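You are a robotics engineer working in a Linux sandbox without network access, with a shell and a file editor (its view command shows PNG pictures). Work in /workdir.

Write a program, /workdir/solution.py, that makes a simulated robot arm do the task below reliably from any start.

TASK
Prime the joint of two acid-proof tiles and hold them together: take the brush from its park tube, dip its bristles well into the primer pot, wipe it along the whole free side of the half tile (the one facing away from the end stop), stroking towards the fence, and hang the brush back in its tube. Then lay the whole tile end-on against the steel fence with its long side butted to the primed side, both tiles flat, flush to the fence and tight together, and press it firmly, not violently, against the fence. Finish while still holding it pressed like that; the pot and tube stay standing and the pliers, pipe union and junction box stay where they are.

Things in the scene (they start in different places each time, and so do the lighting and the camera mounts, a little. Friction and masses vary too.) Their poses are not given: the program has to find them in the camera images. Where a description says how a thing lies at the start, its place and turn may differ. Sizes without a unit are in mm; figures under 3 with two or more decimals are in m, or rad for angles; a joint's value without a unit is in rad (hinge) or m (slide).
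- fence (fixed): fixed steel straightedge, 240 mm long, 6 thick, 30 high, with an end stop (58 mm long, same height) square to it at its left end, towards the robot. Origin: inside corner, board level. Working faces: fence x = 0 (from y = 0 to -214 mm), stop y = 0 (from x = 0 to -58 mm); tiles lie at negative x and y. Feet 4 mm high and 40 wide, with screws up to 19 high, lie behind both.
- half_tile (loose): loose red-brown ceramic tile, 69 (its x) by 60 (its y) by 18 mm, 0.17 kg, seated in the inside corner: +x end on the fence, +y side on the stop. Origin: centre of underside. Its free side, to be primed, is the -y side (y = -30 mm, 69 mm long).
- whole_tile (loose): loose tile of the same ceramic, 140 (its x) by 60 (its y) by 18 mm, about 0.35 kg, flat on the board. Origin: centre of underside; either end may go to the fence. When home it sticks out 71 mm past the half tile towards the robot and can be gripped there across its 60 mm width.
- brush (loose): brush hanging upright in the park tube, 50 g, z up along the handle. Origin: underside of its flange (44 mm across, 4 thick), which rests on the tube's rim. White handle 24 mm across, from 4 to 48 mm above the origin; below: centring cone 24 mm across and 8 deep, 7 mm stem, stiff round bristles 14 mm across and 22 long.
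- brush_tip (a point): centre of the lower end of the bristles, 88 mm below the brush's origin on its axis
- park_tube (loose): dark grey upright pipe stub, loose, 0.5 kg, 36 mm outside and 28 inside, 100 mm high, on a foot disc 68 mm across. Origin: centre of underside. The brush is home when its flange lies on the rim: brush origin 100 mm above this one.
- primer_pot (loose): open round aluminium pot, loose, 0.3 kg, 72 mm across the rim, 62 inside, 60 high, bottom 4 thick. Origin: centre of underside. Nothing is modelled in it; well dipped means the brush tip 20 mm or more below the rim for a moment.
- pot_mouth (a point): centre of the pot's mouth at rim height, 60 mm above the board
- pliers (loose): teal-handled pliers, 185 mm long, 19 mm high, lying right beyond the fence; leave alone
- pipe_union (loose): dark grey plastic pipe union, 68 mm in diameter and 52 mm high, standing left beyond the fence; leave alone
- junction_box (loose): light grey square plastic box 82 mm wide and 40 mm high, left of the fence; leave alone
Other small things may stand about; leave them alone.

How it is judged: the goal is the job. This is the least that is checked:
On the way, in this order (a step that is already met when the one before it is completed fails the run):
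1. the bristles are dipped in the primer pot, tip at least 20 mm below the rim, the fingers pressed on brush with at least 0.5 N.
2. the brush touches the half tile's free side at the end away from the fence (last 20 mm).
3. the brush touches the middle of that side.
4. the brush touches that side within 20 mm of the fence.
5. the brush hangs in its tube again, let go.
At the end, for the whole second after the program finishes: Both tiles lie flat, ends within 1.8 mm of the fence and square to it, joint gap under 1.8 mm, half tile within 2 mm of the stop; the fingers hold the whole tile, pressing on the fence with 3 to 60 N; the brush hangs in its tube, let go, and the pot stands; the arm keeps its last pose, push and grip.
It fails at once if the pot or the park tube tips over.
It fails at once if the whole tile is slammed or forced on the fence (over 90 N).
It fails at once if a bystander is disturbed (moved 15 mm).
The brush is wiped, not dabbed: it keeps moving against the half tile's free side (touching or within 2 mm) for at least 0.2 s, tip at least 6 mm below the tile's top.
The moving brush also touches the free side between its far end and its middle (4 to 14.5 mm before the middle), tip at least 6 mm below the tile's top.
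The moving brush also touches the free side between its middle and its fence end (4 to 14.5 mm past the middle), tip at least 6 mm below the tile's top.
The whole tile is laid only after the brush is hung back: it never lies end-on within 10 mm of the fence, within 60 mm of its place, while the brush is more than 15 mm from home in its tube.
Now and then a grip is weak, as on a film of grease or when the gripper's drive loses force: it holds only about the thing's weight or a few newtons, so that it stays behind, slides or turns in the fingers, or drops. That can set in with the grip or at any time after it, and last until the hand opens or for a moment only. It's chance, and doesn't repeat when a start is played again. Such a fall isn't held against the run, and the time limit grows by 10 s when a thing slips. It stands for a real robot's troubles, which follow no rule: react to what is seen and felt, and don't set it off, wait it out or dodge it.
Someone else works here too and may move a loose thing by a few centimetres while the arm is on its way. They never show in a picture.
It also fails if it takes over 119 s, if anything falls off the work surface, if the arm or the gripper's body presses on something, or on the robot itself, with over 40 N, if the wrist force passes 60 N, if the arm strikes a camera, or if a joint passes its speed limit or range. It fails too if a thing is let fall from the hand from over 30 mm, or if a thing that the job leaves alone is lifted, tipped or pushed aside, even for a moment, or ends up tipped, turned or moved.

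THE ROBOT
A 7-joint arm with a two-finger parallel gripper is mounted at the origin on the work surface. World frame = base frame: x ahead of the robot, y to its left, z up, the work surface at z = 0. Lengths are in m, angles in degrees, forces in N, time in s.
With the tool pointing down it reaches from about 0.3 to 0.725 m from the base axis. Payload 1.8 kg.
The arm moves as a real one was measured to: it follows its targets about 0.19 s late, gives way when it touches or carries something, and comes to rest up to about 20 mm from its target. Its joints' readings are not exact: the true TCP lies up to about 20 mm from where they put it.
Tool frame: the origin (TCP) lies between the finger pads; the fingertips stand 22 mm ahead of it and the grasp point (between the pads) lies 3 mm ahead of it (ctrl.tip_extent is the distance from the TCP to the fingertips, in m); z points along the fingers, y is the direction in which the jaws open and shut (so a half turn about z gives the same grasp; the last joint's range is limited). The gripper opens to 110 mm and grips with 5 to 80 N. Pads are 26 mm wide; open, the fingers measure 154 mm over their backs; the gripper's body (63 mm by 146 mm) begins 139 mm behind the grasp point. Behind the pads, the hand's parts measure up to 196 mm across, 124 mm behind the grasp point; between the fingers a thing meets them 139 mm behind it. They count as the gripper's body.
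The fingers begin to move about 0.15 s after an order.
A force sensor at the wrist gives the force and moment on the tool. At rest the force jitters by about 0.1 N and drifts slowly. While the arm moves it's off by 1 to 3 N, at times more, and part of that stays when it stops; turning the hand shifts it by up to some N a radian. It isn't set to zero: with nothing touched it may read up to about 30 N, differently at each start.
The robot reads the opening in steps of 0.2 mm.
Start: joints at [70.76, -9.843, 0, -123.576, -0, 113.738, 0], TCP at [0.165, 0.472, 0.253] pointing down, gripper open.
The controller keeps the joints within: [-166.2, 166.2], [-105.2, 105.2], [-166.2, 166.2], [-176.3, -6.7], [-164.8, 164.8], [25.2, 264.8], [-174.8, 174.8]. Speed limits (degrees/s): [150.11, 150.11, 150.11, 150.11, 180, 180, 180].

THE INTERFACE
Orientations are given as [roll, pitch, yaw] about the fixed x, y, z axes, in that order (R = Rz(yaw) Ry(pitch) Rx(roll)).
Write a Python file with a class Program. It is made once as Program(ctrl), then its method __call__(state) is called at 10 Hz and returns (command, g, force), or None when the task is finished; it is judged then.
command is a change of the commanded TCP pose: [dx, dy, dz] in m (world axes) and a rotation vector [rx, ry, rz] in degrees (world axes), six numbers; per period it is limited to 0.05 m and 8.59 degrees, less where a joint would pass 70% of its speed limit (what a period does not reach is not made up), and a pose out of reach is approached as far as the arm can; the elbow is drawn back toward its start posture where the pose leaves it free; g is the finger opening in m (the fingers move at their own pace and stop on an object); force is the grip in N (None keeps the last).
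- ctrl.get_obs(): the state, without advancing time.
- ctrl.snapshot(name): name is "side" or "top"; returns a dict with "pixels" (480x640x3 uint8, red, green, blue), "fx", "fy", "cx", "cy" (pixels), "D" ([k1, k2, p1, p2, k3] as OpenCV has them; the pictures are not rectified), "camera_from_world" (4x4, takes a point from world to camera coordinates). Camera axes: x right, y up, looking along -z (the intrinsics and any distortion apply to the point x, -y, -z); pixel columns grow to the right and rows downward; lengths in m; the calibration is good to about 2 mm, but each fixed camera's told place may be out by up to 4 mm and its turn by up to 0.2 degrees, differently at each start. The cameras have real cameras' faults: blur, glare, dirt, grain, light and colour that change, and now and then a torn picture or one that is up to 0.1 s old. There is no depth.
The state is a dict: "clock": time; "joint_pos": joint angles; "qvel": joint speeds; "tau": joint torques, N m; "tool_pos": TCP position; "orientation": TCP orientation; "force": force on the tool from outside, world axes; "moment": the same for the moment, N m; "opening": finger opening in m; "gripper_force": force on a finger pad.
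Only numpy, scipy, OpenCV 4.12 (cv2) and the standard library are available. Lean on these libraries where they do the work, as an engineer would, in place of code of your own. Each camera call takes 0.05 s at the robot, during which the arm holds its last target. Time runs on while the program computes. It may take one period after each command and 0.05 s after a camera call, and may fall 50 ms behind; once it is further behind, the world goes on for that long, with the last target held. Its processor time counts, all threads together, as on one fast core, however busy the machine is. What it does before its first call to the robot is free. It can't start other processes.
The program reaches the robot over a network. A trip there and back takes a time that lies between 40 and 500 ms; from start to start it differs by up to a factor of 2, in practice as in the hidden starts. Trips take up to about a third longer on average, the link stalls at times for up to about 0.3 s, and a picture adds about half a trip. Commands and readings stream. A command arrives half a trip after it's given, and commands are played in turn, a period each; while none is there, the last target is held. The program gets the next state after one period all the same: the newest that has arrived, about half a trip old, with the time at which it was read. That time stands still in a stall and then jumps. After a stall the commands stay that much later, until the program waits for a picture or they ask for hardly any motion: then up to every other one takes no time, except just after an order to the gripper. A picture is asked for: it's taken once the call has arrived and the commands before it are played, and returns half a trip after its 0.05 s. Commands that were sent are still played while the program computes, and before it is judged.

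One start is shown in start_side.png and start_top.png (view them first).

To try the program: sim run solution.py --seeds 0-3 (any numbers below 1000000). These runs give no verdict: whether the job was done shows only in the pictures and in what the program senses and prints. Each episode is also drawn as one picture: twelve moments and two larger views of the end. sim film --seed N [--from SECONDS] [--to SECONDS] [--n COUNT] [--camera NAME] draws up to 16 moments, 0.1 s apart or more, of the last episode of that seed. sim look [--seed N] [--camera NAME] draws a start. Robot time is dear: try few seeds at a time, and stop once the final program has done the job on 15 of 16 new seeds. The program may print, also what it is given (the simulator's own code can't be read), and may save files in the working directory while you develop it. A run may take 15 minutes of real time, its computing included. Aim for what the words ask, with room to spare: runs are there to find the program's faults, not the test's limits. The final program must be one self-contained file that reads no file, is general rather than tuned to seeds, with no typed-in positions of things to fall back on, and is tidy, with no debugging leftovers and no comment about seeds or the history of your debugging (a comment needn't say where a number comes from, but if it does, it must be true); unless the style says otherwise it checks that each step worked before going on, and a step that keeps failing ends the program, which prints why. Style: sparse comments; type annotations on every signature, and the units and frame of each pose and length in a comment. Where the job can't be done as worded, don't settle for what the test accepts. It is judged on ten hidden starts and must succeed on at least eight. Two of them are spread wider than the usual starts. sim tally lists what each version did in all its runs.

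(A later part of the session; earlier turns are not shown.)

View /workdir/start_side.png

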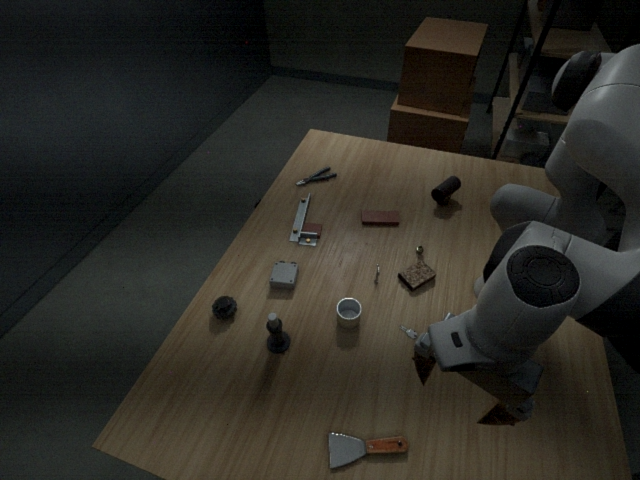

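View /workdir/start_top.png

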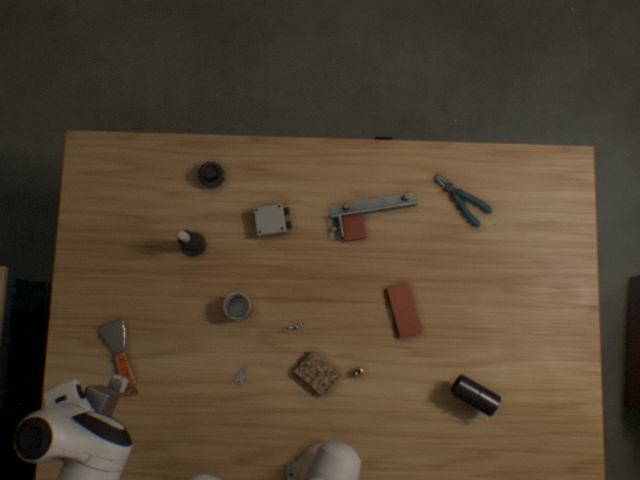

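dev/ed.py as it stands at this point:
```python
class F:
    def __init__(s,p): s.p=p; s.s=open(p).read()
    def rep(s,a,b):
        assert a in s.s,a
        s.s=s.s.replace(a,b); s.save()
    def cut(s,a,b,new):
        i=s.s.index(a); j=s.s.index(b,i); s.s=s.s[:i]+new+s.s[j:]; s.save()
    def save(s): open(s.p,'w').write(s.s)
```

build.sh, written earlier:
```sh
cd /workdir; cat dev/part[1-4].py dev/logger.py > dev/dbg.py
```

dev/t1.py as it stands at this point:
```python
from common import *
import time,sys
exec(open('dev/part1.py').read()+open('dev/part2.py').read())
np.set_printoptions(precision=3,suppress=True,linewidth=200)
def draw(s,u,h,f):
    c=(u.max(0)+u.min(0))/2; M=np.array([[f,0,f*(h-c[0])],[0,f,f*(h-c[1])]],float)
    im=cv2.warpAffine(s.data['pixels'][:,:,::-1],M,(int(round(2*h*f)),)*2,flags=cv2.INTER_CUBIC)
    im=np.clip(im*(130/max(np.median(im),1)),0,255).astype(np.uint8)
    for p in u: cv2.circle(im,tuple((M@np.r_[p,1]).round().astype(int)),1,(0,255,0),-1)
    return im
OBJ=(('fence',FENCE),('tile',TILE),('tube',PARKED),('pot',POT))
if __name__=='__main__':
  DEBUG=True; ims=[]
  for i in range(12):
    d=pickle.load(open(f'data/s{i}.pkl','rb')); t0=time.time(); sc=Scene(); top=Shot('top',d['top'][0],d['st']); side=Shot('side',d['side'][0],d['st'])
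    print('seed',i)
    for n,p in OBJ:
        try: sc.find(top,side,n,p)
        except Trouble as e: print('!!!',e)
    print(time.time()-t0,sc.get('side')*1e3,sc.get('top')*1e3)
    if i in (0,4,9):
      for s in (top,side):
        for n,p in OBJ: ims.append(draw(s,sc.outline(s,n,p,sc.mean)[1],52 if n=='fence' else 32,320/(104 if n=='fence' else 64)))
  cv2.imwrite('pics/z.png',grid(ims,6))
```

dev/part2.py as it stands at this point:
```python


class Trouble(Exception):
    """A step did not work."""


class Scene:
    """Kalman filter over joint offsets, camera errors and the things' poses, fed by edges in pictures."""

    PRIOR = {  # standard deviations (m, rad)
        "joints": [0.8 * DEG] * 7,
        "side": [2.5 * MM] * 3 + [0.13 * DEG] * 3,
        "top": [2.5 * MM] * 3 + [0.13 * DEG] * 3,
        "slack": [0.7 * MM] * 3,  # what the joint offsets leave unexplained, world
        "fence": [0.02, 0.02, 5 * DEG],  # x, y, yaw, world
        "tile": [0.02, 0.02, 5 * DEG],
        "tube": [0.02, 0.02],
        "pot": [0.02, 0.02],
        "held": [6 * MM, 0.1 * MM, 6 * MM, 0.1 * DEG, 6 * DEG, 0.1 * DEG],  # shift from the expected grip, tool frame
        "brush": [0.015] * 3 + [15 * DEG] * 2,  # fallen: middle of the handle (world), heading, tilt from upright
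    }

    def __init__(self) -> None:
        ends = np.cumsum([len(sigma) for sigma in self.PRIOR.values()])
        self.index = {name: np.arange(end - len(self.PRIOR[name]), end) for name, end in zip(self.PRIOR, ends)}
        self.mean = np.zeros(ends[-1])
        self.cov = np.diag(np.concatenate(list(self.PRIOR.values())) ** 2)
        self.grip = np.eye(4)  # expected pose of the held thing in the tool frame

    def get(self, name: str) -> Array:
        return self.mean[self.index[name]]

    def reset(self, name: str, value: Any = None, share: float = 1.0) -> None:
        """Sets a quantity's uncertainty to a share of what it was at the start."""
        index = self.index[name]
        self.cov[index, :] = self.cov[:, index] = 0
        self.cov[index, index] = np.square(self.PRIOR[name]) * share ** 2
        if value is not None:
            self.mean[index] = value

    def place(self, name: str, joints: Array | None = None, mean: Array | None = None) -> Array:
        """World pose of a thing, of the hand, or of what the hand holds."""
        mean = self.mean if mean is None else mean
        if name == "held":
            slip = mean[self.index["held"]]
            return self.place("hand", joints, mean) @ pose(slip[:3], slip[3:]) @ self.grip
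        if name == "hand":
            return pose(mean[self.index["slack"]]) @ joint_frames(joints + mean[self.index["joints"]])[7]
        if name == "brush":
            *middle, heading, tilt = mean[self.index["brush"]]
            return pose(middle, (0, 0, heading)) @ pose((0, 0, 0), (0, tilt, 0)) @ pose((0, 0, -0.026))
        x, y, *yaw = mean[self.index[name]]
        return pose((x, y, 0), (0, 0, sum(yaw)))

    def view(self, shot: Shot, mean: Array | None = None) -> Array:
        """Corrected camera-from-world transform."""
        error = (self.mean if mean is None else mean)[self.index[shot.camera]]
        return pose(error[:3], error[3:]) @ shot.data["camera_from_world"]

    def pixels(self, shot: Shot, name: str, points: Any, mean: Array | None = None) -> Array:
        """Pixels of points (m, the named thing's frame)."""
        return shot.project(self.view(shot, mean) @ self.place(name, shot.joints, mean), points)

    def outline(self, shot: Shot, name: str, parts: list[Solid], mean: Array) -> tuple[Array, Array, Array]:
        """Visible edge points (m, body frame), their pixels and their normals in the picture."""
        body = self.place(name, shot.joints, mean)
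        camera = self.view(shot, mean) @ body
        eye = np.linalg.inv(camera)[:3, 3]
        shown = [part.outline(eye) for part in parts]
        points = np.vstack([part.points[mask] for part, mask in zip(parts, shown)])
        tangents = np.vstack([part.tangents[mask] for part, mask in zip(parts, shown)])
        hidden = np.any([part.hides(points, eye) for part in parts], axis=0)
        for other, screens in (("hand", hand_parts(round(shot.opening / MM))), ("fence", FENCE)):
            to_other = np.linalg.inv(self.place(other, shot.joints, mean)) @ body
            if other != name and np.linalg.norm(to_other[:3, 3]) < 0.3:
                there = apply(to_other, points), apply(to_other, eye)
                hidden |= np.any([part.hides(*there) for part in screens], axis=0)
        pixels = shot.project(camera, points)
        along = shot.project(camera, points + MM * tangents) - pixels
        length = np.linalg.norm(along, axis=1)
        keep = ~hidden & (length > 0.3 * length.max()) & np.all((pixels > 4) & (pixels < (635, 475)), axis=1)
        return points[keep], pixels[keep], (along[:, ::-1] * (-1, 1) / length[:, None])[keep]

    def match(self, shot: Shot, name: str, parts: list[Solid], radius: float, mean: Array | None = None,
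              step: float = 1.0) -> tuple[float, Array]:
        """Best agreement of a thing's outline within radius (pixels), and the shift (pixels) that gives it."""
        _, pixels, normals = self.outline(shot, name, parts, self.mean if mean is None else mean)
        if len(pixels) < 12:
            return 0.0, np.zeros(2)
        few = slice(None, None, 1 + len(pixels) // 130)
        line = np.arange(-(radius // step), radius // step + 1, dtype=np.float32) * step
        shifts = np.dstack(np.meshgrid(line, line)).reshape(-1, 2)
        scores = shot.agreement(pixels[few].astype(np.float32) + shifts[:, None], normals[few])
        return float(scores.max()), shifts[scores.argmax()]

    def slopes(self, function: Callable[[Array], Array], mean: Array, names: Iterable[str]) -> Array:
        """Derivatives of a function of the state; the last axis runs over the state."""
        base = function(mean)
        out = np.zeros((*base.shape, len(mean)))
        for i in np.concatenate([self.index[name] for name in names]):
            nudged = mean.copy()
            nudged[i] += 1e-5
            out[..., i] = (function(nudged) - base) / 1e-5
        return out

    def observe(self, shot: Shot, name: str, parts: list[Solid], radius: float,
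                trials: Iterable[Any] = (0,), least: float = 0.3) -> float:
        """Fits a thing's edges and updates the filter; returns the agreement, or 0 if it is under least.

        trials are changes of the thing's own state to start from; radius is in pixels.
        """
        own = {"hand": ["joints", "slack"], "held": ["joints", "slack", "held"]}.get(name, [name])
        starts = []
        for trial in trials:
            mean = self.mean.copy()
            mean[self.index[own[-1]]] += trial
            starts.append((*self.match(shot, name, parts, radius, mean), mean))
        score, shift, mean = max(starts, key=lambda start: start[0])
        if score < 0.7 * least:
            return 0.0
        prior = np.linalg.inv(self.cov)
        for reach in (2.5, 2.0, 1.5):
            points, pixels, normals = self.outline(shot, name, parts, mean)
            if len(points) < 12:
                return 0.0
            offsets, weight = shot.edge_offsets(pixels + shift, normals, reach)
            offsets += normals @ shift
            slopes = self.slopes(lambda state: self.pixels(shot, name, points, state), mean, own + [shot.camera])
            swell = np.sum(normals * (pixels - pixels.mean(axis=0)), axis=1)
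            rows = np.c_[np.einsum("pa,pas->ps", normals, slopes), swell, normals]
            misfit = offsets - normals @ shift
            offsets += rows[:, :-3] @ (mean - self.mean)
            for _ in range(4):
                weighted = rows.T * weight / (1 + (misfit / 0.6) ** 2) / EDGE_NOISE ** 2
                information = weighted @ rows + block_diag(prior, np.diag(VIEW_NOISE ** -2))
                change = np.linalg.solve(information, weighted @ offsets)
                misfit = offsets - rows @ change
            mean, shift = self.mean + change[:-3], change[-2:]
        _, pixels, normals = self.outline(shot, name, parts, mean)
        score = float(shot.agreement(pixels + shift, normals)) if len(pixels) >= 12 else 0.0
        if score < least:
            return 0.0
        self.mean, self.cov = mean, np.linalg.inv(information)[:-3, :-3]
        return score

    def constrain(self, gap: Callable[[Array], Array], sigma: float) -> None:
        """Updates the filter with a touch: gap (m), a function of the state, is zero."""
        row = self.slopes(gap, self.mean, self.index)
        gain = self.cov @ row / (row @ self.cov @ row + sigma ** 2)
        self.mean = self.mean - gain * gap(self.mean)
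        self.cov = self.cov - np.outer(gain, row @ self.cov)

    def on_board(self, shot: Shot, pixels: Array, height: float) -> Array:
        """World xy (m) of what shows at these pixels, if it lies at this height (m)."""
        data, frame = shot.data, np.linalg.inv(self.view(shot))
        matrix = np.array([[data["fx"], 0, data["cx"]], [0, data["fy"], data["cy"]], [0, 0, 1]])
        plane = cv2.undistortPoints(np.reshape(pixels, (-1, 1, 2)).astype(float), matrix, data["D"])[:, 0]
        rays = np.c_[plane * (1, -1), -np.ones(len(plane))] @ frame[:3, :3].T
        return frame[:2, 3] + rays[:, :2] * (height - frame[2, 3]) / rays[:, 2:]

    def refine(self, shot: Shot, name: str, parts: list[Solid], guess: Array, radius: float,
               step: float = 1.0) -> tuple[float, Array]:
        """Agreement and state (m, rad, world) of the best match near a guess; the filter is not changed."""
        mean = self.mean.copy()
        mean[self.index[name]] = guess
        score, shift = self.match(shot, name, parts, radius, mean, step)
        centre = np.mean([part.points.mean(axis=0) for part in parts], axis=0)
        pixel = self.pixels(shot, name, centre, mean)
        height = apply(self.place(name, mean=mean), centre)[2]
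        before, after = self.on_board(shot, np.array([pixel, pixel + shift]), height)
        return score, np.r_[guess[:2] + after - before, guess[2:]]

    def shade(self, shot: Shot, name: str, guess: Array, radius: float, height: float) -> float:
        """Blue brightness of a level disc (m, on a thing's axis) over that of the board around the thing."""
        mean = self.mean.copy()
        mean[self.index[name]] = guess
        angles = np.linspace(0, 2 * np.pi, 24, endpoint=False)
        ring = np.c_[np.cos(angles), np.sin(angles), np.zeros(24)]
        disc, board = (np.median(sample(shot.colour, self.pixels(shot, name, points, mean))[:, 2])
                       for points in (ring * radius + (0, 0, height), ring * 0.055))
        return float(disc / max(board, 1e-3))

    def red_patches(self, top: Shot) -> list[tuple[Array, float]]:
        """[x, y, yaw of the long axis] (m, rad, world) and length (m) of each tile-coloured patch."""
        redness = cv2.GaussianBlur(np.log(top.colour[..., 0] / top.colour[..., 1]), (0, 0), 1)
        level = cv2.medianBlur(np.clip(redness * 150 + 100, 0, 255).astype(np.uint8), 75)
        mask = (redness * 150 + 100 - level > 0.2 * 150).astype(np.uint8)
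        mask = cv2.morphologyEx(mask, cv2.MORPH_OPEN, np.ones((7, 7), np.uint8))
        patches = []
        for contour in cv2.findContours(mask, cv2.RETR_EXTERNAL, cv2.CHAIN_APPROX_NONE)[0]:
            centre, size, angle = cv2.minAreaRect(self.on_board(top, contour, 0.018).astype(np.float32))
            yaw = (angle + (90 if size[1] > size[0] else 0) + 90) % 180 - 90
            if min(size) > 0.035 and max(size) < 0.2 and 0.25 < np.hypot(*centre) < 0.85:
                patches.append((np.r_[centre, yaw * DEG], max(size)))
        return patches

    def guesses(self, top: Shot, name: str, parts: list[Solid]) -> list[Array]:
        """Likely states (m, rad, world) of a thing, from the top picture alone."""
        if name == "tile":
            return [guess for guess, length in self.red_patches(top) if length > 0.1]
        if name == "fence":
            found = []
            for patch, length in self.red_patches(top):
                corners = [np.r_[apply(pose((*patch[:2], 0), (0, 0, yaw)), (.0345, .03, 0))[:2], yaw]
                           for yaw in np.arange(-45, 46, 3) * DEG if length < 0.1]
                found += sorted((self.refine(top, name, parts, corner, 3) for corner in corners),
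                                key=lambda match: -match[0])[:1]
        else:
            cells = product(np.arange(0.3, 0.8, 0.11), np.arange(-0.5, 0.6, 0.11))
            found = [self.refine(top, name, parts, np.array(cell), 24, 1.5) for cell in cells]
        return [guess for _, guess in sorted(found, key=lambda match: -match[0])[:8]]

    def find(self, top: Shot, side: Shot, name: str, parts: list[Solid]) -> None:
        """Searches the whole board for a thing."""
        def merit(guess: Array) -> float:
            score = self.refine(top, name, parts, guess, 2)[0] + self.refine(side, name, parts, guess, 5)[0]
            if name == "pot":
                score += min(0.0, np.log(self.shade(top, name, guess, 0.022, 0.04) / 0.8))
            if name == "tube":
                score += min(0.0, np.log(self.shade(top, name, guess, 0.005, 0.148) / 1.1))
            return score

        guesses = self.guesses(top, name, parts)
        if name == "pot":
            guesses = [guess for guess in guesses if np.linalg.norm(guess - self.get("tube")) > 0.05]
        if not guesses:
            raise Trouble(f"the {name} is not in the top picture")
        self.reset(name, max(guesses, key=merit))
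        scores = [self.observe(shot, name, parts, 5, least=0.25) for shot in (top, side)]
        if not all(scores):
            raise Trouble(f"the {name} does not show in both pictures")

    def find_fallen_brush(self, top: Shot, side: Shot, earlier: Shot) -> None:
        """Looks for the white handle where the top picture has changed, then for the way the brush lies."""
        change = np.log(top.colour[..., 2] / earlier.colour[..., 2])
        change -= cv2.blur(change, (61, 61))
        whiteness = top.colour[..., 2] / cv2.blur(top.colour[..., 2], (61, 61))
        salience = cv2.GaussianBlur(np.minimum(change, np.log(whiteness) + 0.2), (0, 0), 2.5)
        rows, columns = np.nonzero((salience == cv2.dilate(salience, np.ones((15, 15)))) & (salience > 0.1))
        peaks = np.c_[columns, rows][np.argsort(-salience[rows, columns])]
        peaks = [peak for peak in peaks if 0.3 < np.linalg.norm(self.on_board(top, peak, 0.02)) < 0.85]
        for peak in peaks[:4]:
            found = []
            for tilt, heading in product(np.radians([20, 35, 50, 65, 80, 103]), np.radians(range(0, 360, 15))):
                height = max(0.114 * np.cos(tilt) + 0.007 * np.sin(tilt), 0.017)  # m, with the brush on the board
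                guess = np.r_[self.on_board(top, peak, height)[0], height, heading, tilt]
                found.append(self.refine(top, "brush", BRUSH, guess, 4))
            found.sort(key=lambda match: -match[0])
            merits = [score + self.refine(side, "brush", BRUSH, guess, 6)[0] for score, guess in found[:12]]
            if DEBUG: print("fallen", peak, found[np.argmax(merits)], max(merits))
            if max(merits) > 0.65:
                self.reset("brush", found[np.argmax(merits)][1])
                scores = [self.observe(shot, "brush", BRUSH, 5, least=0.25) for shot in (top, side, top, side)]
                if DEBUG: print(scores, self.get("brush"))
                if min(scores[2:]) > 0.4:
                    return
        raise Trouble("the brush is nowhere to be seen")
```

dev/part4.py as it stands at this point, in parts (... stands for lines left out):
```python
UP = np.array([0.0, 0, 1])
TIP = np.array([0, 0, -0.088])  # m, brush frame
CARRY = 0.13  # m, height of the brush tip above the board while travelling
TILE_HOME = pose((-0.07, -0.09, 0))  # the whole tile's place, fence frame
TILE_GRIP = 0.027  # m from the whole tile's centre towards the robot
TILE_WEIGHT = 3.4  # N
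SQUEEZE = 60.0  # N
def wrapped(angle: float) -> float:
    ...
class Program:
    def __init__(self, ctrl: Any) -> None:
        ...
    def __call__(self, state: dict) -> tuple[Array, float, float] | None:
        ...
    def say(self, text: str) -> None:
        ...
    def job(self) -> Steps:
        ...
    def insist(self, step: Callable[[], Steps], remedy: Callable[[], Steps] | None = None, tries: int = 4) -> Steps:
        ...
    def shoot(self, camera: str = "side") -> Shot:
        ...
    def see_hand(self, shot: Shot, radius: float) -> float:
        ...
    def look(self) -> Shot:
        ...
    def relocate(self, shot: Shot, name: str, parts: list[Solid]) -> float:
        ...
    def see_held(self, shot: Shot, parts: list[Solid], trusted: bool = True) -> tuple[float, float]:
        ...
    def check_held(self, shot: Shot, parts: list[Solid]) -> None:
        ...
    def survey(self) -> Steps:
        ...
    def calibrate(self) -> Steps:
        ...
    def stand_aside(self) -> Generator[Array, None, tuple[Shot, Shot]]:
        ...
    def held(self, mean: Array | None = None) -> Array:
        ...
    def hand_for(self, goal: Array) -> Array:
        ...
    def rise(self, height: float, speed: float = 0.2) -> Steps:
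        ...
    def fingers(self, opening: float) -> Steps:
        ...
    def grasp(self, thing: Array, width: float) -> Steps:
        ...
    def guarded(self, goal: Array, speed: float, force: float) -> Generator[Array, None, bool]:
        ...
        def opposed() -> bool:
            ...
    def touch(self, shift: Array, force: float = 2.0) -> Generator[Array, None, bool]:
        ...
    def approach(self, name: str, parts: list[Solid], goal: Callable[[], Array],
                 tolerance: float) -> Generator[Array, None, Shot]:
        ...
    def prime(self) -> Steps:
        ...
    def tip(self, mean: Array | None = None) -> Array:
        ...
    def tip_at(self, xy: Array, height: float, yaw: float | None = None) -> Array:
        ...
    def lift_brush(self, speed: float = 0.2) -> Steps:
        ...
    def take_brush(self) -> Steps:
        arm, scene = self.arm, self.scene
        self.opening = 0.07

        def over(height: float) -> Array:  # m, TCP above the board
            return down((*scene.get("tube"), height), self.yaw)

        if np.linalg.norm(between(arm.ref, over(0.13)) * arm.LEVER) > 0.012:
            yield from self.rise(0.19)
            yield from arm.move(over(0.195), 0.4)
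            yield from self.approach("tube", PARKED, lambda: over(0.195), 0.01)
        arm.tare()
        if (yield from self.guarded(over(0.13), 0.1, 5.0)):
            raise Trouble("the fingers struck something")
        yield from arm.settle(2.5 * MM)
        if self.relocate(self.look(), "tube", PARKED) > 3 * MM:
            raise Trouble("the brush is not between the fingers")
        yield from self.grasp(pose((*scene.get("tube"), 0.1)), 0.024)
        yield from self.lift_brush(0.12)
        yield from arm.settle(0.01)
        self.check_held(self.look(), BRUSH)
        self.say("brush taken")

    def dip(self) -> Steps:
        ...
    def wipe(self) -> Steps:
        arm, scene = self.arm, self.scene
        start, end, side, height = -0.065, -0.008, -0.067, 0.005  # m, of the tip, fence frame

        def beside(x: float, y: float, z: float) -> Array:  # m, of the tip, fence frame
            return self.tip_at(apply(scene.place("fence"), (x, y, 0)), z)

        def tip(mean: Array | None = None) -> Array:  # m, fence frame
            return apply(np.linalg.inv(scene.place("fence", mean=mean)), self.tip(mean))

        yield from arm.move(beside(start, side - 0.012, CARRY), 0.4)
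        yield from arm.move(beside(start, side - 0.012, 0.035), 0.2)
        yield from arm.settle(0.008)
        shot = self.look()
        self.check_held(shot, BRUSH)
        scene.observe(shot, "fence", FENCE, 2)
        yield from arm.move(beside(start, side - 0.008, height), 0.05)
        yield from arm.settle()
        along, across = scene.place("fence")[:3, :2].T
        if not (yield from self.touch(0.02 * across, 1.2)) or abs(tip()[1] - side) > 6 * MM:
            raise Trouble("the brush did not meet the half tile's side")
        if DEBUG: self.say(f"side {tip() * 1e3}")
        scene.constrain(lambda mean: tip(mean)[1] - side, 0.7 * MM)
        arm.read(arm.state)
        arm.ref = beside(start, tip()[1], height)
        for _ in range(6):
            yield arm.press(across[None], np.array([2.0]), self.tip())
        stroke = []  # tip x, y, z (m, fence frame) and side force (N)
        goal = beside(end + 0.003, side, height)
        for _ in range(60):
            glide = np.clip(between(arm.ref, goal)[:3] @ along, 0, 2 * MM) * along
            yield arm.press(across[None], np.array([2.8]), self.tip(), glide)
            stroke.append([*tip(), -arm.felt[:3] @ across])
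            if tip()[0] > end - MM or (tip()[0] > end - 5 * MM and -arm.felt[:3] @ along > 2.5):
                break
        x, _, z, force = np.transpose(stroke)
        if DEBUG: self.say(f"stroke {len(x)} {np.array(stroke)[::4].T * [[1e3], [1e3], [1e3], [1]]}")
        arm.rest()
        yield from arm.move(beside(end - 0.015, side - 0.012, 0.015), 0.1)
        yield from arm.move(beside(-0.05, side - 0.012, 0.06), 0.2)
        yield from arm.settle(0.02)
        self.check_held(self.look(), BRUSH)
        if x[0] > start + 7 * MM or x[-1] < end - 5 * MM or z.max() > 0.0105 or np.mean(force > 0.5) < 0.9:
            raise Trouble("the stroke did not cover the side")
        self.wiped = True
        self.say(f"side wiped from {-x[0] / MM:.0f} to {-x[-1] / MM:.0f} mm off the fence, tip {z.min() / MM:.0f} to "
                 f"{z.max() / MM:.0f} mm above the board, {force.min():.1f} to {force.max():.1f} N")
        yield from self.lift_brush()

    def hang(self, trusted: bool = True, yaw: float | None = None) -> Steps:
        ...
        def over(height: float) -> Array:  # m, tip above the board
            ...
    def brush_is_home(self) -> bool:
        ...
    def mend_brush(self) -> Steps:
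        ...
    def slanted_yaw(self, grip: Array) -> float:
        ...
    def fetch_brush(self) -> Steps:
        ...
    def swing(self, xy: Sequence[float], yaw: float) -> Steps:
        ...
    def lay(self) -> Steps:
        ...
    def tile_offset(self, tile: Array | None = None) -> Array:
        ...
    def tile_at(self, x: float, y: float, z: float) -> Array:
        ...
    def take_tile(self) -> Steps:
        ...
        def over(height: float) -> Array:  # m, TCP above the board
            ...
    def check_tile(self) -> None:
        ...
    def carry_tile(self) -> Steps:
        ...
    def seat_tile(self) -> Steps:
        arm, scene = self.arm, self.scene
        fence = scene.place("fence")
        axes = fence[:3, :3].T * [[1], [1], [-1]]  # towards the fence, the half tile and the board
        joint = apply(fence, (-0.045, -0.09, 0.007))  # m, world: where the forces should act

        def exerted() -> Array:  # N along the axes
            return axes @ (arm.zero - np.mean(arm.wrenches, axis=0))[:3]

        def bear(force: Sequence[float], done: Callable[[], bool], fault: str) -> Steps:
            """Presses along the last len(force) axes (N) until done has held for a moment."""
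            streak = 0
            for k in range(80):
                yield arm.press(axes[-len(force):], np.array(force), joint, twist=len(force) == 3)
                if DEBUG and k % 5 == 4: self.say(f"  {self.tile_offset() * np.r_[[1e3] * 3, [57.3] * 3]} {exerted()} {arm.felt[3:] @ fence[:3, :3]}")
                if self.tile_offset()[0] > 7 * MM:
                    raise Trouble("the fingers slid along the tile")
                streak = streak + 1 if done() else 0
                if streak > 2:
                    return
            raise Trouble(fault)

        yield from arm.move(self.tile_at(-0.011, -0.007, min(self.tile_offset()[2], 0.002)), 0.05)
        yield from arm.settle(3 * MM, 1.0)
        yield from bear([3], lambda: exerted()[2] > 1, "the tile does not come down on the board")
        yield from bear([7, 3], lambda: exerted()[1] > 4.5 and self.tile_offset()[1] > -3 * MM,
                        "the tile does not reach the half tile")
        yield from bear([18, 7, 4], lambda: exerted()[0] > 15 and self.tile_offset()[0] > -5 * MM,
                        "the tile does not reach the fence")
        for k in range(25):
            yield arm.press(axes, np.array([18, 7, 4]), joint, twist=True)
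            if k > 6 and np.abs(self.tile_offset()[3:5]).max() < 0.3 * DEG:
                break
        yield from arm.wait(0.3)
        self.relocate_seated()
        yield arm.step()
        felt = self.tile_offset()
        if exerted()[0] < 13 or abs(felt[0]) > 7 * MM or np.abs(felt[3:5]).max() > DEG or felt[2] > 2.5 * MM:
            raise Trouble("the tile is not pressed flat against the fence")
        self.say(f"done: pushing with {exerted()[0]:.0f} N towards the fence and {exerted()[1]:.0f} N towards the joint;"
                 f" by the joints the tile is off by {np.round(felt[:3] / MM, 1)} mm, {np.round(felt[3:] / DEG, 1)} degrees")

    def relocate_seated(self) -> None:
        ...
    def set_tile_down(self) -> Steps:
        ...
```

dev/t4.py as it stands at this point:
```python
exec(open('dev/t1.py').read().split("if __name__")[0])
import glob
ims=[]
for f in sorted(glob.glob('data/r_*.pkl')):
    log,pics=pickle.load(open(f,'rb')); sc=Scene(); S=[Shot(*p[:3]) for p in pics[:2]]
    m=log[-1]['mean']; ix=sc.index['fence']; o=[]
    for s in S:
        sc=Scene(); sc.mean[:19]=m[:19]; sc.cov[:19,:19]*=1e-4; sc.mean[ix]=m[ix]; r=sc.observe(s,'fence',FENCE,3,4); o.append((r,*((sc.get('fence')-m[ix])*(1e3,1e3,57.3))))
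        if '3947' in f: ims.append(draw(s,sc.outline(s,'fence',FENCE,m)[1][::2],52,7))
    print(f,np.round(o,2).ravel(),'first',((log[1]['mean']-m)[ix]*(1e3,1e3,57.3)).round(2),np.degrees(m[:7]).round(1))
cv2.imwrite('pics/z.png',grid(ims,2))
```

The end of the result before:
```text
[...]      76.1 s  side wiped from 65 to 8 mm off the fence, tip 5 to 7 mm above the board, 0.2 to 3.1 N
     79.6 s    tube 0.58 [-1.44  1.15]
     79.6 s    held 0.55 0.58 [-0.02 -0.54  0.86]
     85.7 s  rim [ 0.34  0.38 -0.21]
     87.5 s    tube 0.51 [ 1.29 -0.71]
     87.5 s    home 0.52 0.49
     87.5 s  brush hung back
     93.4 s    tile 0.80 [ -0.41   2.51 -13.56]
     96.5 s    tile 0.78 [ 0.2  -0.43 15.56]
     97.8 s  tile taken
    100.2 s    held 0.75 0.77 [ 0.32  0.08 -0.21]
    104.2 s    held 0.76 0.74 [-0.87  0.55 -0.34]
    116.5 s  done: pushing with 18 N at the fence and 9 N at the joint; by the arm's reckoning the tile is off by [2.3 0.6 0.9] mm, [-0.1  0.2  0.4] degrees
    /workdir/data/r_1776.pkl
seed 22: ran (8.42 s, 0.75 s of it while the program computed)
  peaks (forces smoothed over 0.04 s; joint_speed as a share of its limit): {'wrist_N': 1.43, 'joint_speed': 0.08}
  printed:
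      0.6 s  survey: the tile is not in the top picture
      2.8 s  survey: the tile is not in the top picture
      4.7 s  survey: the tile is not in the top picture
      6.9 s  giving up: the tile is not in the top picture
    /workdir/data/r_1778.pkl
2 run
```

```bash
cd /workdir; grep -A3 "40.3 s  stroke" out_a.txt; python3 - <<'E'
import sys; sys.path.insert(0,'dev')
exec(open('dev/t1.py').read().split("if __name__")[0])
log,pics=pickle.load(open('data/r_1778.pkl','rb')); top=Shot(*pics[0][:3]); sc=Scene(); print(sc.red_patches(top))
r=cv2.GaussianBlur(np.log(top.colour[...,0]/top.colour[...,1]),(0,0),1)
cv2.imwrite('pics/z.png',np.hstack([pics[0][1]['pixels'][:,:,::-1],pics[1][1]['pixels'][:,:,::-1],cv2.cvtColor(np.clip(r*250+100,0,255).astype(np.uint8),8)]))
E
```

View /workdir/pics/z.png

```text
     40.3 s  stroke 36 [[-63.04 -63.2  -61.92 -52.61 -45.09 -37.73 -30.15 -22.25 -14.2 ]
     [-66.69 -67.78 -67.07 -66.78 -66.43 -66.14 -65.96 -65.94 -65.95]
     [  4.88   4.88   5.57   6.06   5.46   5.14   4.85   4.7    4.67]
     [  0.57  -0.67   0.39   0.79   1.75   2.23   2.84   1.97   1.6 ]]
[(array([ 0.518, -0.245, -0.031]), 0.08744566142559052), (array([ 0.621, -0.023, -0.012]), 0.0749041959643364)]
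```

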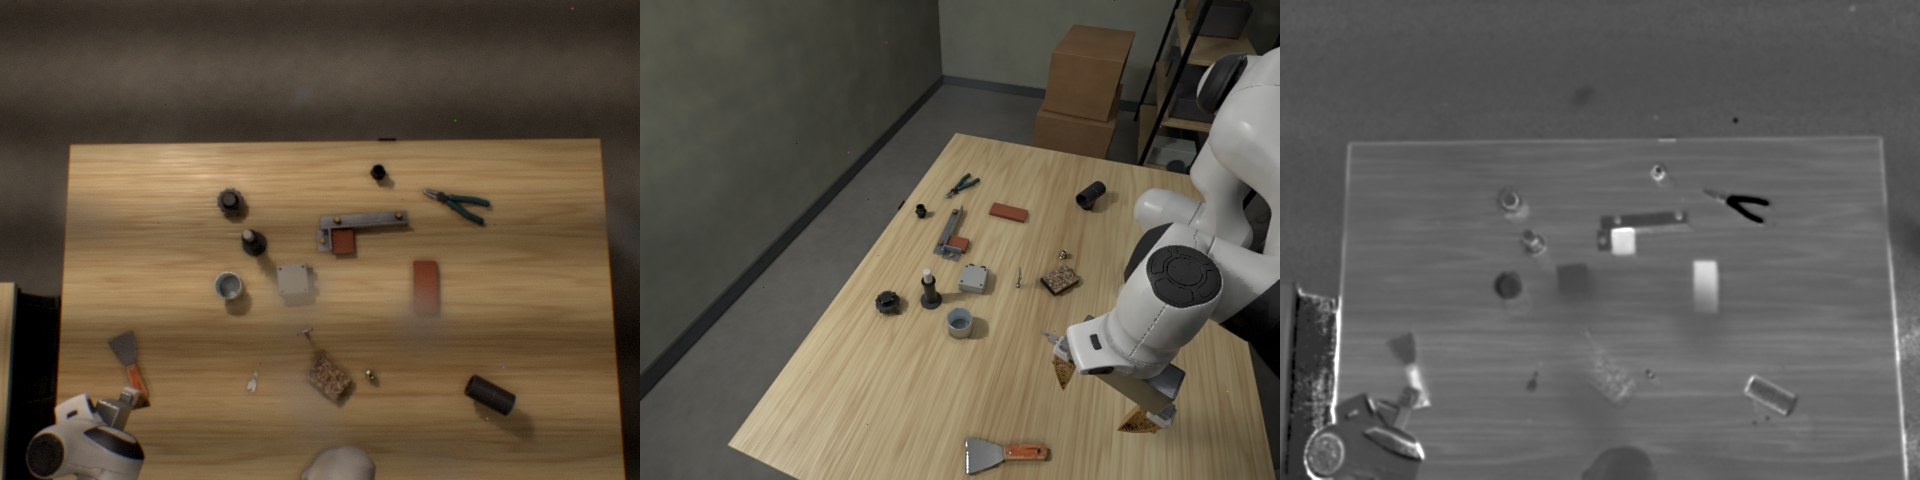

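```bash
cd /workdir; python3 - <<'E'
import sys; sys.path.insert(0,'dev'); from ed import F
f=F('dev/part2.py')
f.cut("    def red_patches","    def find_fallen",'''    def red_patches(self, shot: Shot) -> list[tuple[Array, float]]:
        """[x, y, yaw of the long axis] (m, rad, world) and length (m) of each tile-coloured patch."""
        redness = cv2.GaussianBlur(np.log(shot.colour[..., 0] / shot.colour[..., 1]), (0, 0), 1)
        redness -= (cv2.medianBlur(np.clip(redness * 150 + 100, 0, 255).astype(np.uint8), 75) - 100.0) / 150
        patches = []
        for level in (0.3, 0.18, 0.08):
            mask = cv2.morphologyEx((redness > level).astype(np.uint8), cv2.MORPH_OPEN, np.ones((6, 6), np.uint8))
            for contour in cv2.findContours(mask, cv2.RETR_EXTERNAL, cv2.CHAIN_APPROX_NONE)[0]:
                centre, size, angle = cv2.minAreaRect(self.on_board(shot, contour, 0.015).astype(np.float32))
                yaw = (angle + (90 if size[1] > size[0] else 0) + 90) % 180 - 90
                new = all(np.linalg.norm(centre - patch[:2]) > 0.008 for patch, _ in patches)
                if new and min(size) > 0.035 and max(size) < 0.2 and centre[0] > 0.2 and np.hypot(*centre) < 0.85:
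                    patches.append((np.r_[centre, yaw * DEG], max(size)))
        return patches

    def guesses(self, top: Shot, side: Shot, name: str, parts: list[Solid]) -> list[Array]:
        """Likely states (m, rad, world) of a thing."""
        found = []
        if name in ("tube", "pot"):
            cells = product(np.arange(0.3, 0.8, 0.11), np.arange(-0.5, 0.6, 0.11))
            found = [self.refine(top, name, parts, np.array(cell), 24, 1.5) for cell in cells]
            if name == "pot":
                found = [match for match in found if np.linalg.norm(match[1] - self.get("tube")) > 0.05]
        for patch, length in self.red_patches(top) + self.red_patches(side) if not found else ():
            if name == "tile" and length > 0.085:
                found += [self.refine(top, name, parts, patch + (0, 0, turn * DEG), 8) for turn in (-4, 0, 4)]
            if name == "fence" and length < 0.105 and max((score for score, _ in found), default=0) < 0.55:
                for yaw in np.arange(-45, 46, 3) * DEG:
                    corner = apply(pose((*patch[:2], 0), (0, 0, yaw)), (0.0345, 0.03, 0))
                    found.append(self.refine(top, name, parts, np.r_[corner[:2], yaw], 5))
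        return [guess for _, guess in sorted(found, key=lambda match: -match[0])[:8]]

    def find(self, top: Shot, side: Shot, name: str, parts: list[Solid]) -> None:
        """Searches the whole board for a thing."""
        def merit(guess: Array) -> float:
            score = self.refine(top, name, parts, guess, 2)[0] + self.refine(side, name, parts, guess, 5)[0]
            if name == "pot":
                score += min(0.0, np.log(self.shade(top, name, guess, 0.022, 0.04) / 0.8))
            if name == "tube":
                score += min(0.0, np.log(self.shade(top, name, guess, 0.005, 0.148) / 1.1))
            return score

        guesses = self.guesses(top, side, name, parts)
        if guesses:
            self.reset(name, max(guesses, key=merit))
            span = 4 if name in ("fence", "tile") else 0
            score = self.observe(top, name, parts, 5, span, least=0.2) + self.observe(side, name, parts, 5, least=0.2)
            if DEBUG: print(name, round(score, 2), self.get(name))
            if score > 0.7:
                return
        raise Trouble(f"the {name} does not show in the pictures")

''')
f=F('dev/part4.py')
f.rep('''        for _ in range(6):
            yield arm.press(across[None], np.array([2.0]), self.tip())
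''','''        for k in range(25):
            yield arm.press(across[None], np.array([2.4]), self.tip())
            if k > 5 and arm.exerted[:3] @ across > 1.4:
                break
''')
f.rep("-arm.felt[:3] @ across])","arm.exerted[:3] @ across])")
f.rep("np.mean(force > 0.5) < 0.9","np.mean(force > 0.4) < 0.85")
f.rep("empty - 0.06","empty - 0.09")
f.rep("over(0.13)) * arm.LEVER) > 0.012","over(0.13)) * arm.LEVER) > 0.04")
E
cat > dev/t7.py <<'E'
exec(open('dev/t1.py').read().split("if __name__")[0])
import glob, multiprocessing as mp
def one(f):
    log,pics=pickle.load(open(f,'rb')); sc=Scene(); t=time.time(); S=[Shot(*p[:3]) for p in pics[:2]]; o=[]
    for n,P in OBJ:
        try: sc.find(*S,n,P); o.append((round(sum(sc.match(s,n,P,1)[0] for s in S),2),round(float(np.linalg.norm((sc.get(n)-log[1]['mean'][sc.index[n]])[:2])*1e3))))
        except Trouble as e: o.append(str(e))
    return f,o,round(time.time()-t,1)
for r in mp.Pool(4).map(one,glob.glob('data/r_*.pkl')): print(*r)
E
python3 dev/t7.py
```

```text
data/r_18151.pkl [(1.38, 1), (1.68, 1), (1.4, 1), (1.56, 1)] 1.7
data/r_29017.pkl [(1.41, 2), (1.63, 2), (1.47, 1), (1.58, 0)] 1.6
data/r_1781.pkl [(1.24, 3), (1.71, 3), (1.42, 2), (1.52, 1)] 1.5
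data/r_17629.pkl [(1.36, 1), (1.61, 1), (1.38, 1), (1.43, 2)] 1.0
data/r_17627.pkl [(1.28, 4), (1.66, 3), (1.38, 3), (1.5, 2)] 1.3
data/r_17625.pkl [(1.38, 2), (1.67, 2), (1.32, 2), (1.41, 2)] 1.3
data/r_1776.pkl [(1.26, 1), (1.62, 2), (1.24, 1), (1.45, 2)] 0.9
data/r_21126.pkl [(1.37, 1), (1.64, 1), (1.47, 1), (1.53, 1)] 0.9
data/r_20816.pkl [(1.3, 2), (1.58, 2), (1.43, 1), (1.48, 1)] 1.0
data/r_17630.pkl [(1.37, 3), (1.63, 3), (1.41, 2), (1.48, 1)] 0.9
data/r_29019.pkl [(1.36, 1), (1.59, 1), (1.45, 1), (1.41, 1)] 0.9
data/r_24804.pkl [(1.26, 2), (1.62, 2), (1.24, 2), (1.45, 3)] 0.9
data/r_21382.pkl [(1.36, 1), (1.59, 1), (1.45, 1), (1.41, 1)] 1.2
data/r_10901.pkl [(1.36, 1), (1.61, 1), (1.38, 1), (1.43, 2)] 1.3
data/r_18148.pkl [(1.34, 1), (1.65, 1), (1.47, 1), (1.43, 1)] 1.5
data/r_15319.pkl [(1.34, 1), (1.63, 2), (1.48, 1), (1.55, 1)] 1.2
data/r_18149.pkl [(1.31, 2), (1.58, 2), (1.51, 1), (1.56, 2)] 1.4
data/r_29511.pkl [(1.33, 1), (1.61, 1), (1.44, 1), (1.51, 1)] 1.4
data/r_3949.pkl [(1.38, 2), (1.67, 2), (1.32, 2), (1.41, 2)] 1.7
data/r_20812.pkl [(1.41, 2), (1.63, 2), (1.47, 1), (1.58, 1)] 1.3
data/r_3947.pkl [(1.36, 1), (1.61, 1), (1.38, 1), (1.43, 1)] 1.0
data/r_10900.pkl [(1.37, 2), (1.67, 2), (1.32, 2), (1.41, 2)] 1.3
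data/r_1778.pkl [(1.29, 2), (1.46, 549), (1.44, 655), (1.52, 574)] 1.7
data/r_24805.pkl [(1.38, 1), (1.63, 2), (1.51, 1), (1.64, 1)] 1.7
data/r_3945.pkl [(1.37, 1), (1.64, 1), (1.47, 2), (1.53, 2)] 0.9
data/r_10904.pkl [(1.39, 1), (1.67, 2), (1.49, 1), (1.46, 1)] 1.8
data/r_29510.pkl [(1.4, 0), (1.69, 0), (1.47, 1), (1.53, 1)] 1.8
data/r_29022.pkl [(1.26, 2), (1.61, 2), (1.49, 1), (1.57, 1)] 1.8
data/r_10903.pkl [(1.31, 1), (1.64, 1), (1.38, 2), (1.64, 2)] 1.7
data/r_1777.pkl [(1.4, 1), (1.64, 1), (1.47, 2), (1.49, 2)] 1.2
data/r_15321.pkl [(1.41, 3), (1.72, 3), (1.5, 1), (1.3, 1)] 0.9
data/r_18150.pkl [(1.26, 2), (1.61, 2), (1.49, 1), (1.56, 1)] 1.0
```

```bash
cd /workdir; rm data/r_*; sh dev/build.sh; sim run dev/dbg.py --seeds 22,100-110 > out3.txt; grep -E "^seed.*(ran|stopped)|peaks|prime:|lay:|mend|giving|done|AFTER|wiped|Error|File|survey|calib|set_tile|pkl" out3.txt | sed 's/(forces smoothed.*limit)//' | cut -c1-190; sim tally | tail -2
```

```text
seed 22: ran (79.13 s, 1.68 s of it while the program computed)
  peaks : {'wrist_N': 21.42, 'joint_speed': 0.52}
     34.0 s  side wiped from 63 to 8 mm off the fence, tip 5 to 6 mm above the board, 1.6 to 3.8 N
     70.2 s  done: pushing with 19 N at the fence and 9 N at the joint; by the arm's reckoning the tile is off by [1.4 0.6 0.6] mm, [-0.   0.1  0.8] degrees
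     77.6 s  AFTER 0.55 [-0.11 -0.63 -0.44]
    /workdir/data/r_8532.pkl
seed 100: ran (80.01 s, 1.94 s of it while the program computed)
  peaks : {'wrist_N': 20.34, 'joint_speed': 0.56}
     32.7 s  side wiped from 65 to 7 mm off the fence, tip 5 to 7 mm above the board, 1.8 to 3.1 N
     70.9 s  done: pushing with 18 N at the fence and 9 N at the joint; by the arm's reckoning the tile is off by [3.1 0.6 0. ] mm, [-0.1  0.3  0.5] degrees
     78.5 s  AFTER 0.70 [0.44 0.16 0.59]
    /workdir/data/r_8531.pkl
seed 101: ran (81.23 s, 1.52 s of it while the program computed)
  peaks : {'wrist_N': 21.74, 'joint_speed': 0.57}
     34.7 s  side wiped from 62 to 8 mm off the fence, tip 5 to 6 mm above the board, 1.7 to 4.2 N
     72.4 s  done: pushing with 19 N at the fence and 8 N at the joint; by the arm's reckoning the tile is off by [0.9 0.7 0.3] mm, [0.  0.2 0.2] degrees
     79.7 s  AFTER 0.65 [ 0.8  -0.55  0.43]
    /workdir/data/r_8537.pkl
seed 102: ran (81.18 s, 2.12 s of it while the program computed)
  peaks : {'wrist_N': 21.95, 'joint_speed': 0.39}; upsets: ['primer_pot was moved 26 mm at 3.4 s']
     35.4 s  side wiped from 65 to 8 mm off the fence, tip 5 to 6 mm above the board, 1.7 to 3.8 N
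     72.3 s  done: pushing with 20 N at the fence and 9 N at the joint; by the arm's reckoning the tile is off by [1.9 0.4 0.2] mm, [-0.   0.2  0.9] degrees
     79.6 s  AFTER 0.67 [-6.69 -0.21  0.44]
    /workdir/data/r_8535.pkl
seed 103: ran (88.11 s, 1.73 s of it while the program computed)
  peaks : {'wrist_N': 21.06, 'joint_speed': 0.43}; upsets: ['primer_pot was moved 18 mm at 2.9 s']
     36.5 s  side wiped from 65 to 8 mm off the fence, tip 5 to 6 mm above the board, 1.6 to 3.2 N
     78.4 s  done: pushing with 19 N at the fence and 9 N at the joint; by the arm's reckoning the tile is off by [0.5 0.5 0.4] mm, [0.  0.3 0.8] degrees
     86.6 s  AFTER 0.68 [ 0.65 -1.55 -2.35]
    /workdir/data/r_12250.pkl
seed 104: ran (80.5 s, 2.01 s of it while the program computed)
  peaks : {'wrist_N': 21.63, 'joint_speed': 0.35}
     33.9 s  side wiped from 64 to 9 mm off the fence, tip 5 to 6 mm above the board, 1.6 to 2.9 N
     70.6 s  done: pushing with 19 N at the fence and 9 N at the joint; by the arm's reckoning the tile is off by [2.1 0.4 0.6] mm, [-0.1  0.3  1. ] degrees
     79.0 s  AFTER 0.72 [ 0.28 -0.21  0.63]
    /workdir/data/r_12695.pkl
seed 105: ran (84.07 s, 1.58 s of it while the program computed)
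  peaks : {'wrist_N': 20.56, 'joint_speed': 0.36}; upsets: ['primer_pot was moved 29 mm at 9.0 s']
     39.7 s  side wiped from 66 to 7 mm off the fence, tip 4 to 6 mm above the board, 1.7 to 2.4 N
     75.4 s  done: pushing with 18 N at the fence and 9 N at the joint; by the arm's reckoning the tile is off by [ 1.4 -0.4  1.1] mm, [-0.1  0.2  0.6] degrees
     82.6 s  AFTER 0.70 [-7.5  -2.11 -0.22]
    /workdir/data/r_12726.pkl
seed 106: ran (82.75 s, 1.8 s of it while the program computed)
  peaks : {'wrist_N': 20.68, 'joint_speed': 0.57}
     11.7 s  prime: poor grip: 21 mm, 16 N
     36.0 s  side wiped from 65 to 7 mm off the fence, tip 5 to 6 mm above the board, 1.7 to 3.1 N
     74.5 s  done: pushing with 19 N at the fence and 9 N at the joint; by the arm's reckoning the tile is off by [1.1 0.7 0.4] mm, [-0.   0.1  1. ] degrees
     81.3 s  AFTER 0.66 [0.54 0.04 0.1 ]
    /workdir/data/r_13420.pkl
seed 107: ran (84.99 s, 1.7 s of it while the program computed)
  peaks : {'wrist_N': 21.13, 'joint_speed': 0.49}
     37.4 s  side wiped from 63 to 7 mm off the fence, tip 5 to 5 mm above the board, 1.6 to 3.6 N
     75.7 s  done: pushing with 18 N at the fence and 9 N at the joint; by the arm's reckoning the tile is off by [ 2.4 -0.4  1.1] mm, [-0.   0.3 -0. ] degrees
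     83.4 s  AFTER 0.66 [ 0.44  0.03 -0.2 ]
    /workdir/data/r_16750.pkl
seed 108: ran (79.98 s, 1.68 s of it while the program computed)
  peaks : {'wrist_N': 20.95, 'joint_speed': 0.32}; upsets: ['primer_pot was moved 27 mm at 2.9 s']
     34.3 s  side wiped from 65 to 7 mm off the fence, tip 5 to 6 mm above the board, 2.2 to 3.5 N
     70.9 s  done: pushing with 18 N at the fence and 9 N at the joint; by the arm's reckoning the tile is off by [2.  0.8 0.9] mm, [-0.   0.1  0.6] degrees
     78.5 s  AFTER 0.61 [ 2.27 -0.35 -0.3 ]
    /workdir/data/r_17279.pkl
seed 109: ran (85.48 s, 1.77 s of it while the program computed)
  peaks : {'wrist_N': 25.04, 'joint_speed': 0.44}
     33.7 s  side wiped from 65 to 9 mm off the fence, tip 5 to 6 mm above the board, 1.8 to 4.0 N
     75.9 s  done: pushing with 20 N at the fence and 9 N at the joint; by the arm's reckoning the tile is off by [0.5 1.  0.5] mm, [-0.  -0.  -0.1] degrees
     84.0 s  AFTER 0.70 [ 0.1  -0.39  0.27]
    /workdir/data/r_17282.pkl
seed 110: ran (94.13 s, 1.36 s of it while the program computed)
  peaks : {'wrist_N': 24.08, 'joint_speed': 0.57}
     38.5 s  side wiped from 64 to 9 mm off the fence, tip 5 to 6 mm above the board, 1.6 to 2.8 N
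     83.6 s  done: pushing with 20 N at the fence and 9 N at the joint; by the arm's reckoning the tile is off by [1.  1.3 0.1] mm, [-0.1  0.4  0.3] degrees
     92.6 s  AFTER 0.72 [-3.95 -1.12  0.74]
    /workdir/data/r_17434.pkl
version 15, dev/dbg.py: 12 runs, on seeds 22,100-110; peak wrist force 25 N, highest fall 0 mm, largest shift of a thing to be left alone 0 mm
The program as it stands hasn't run.
```

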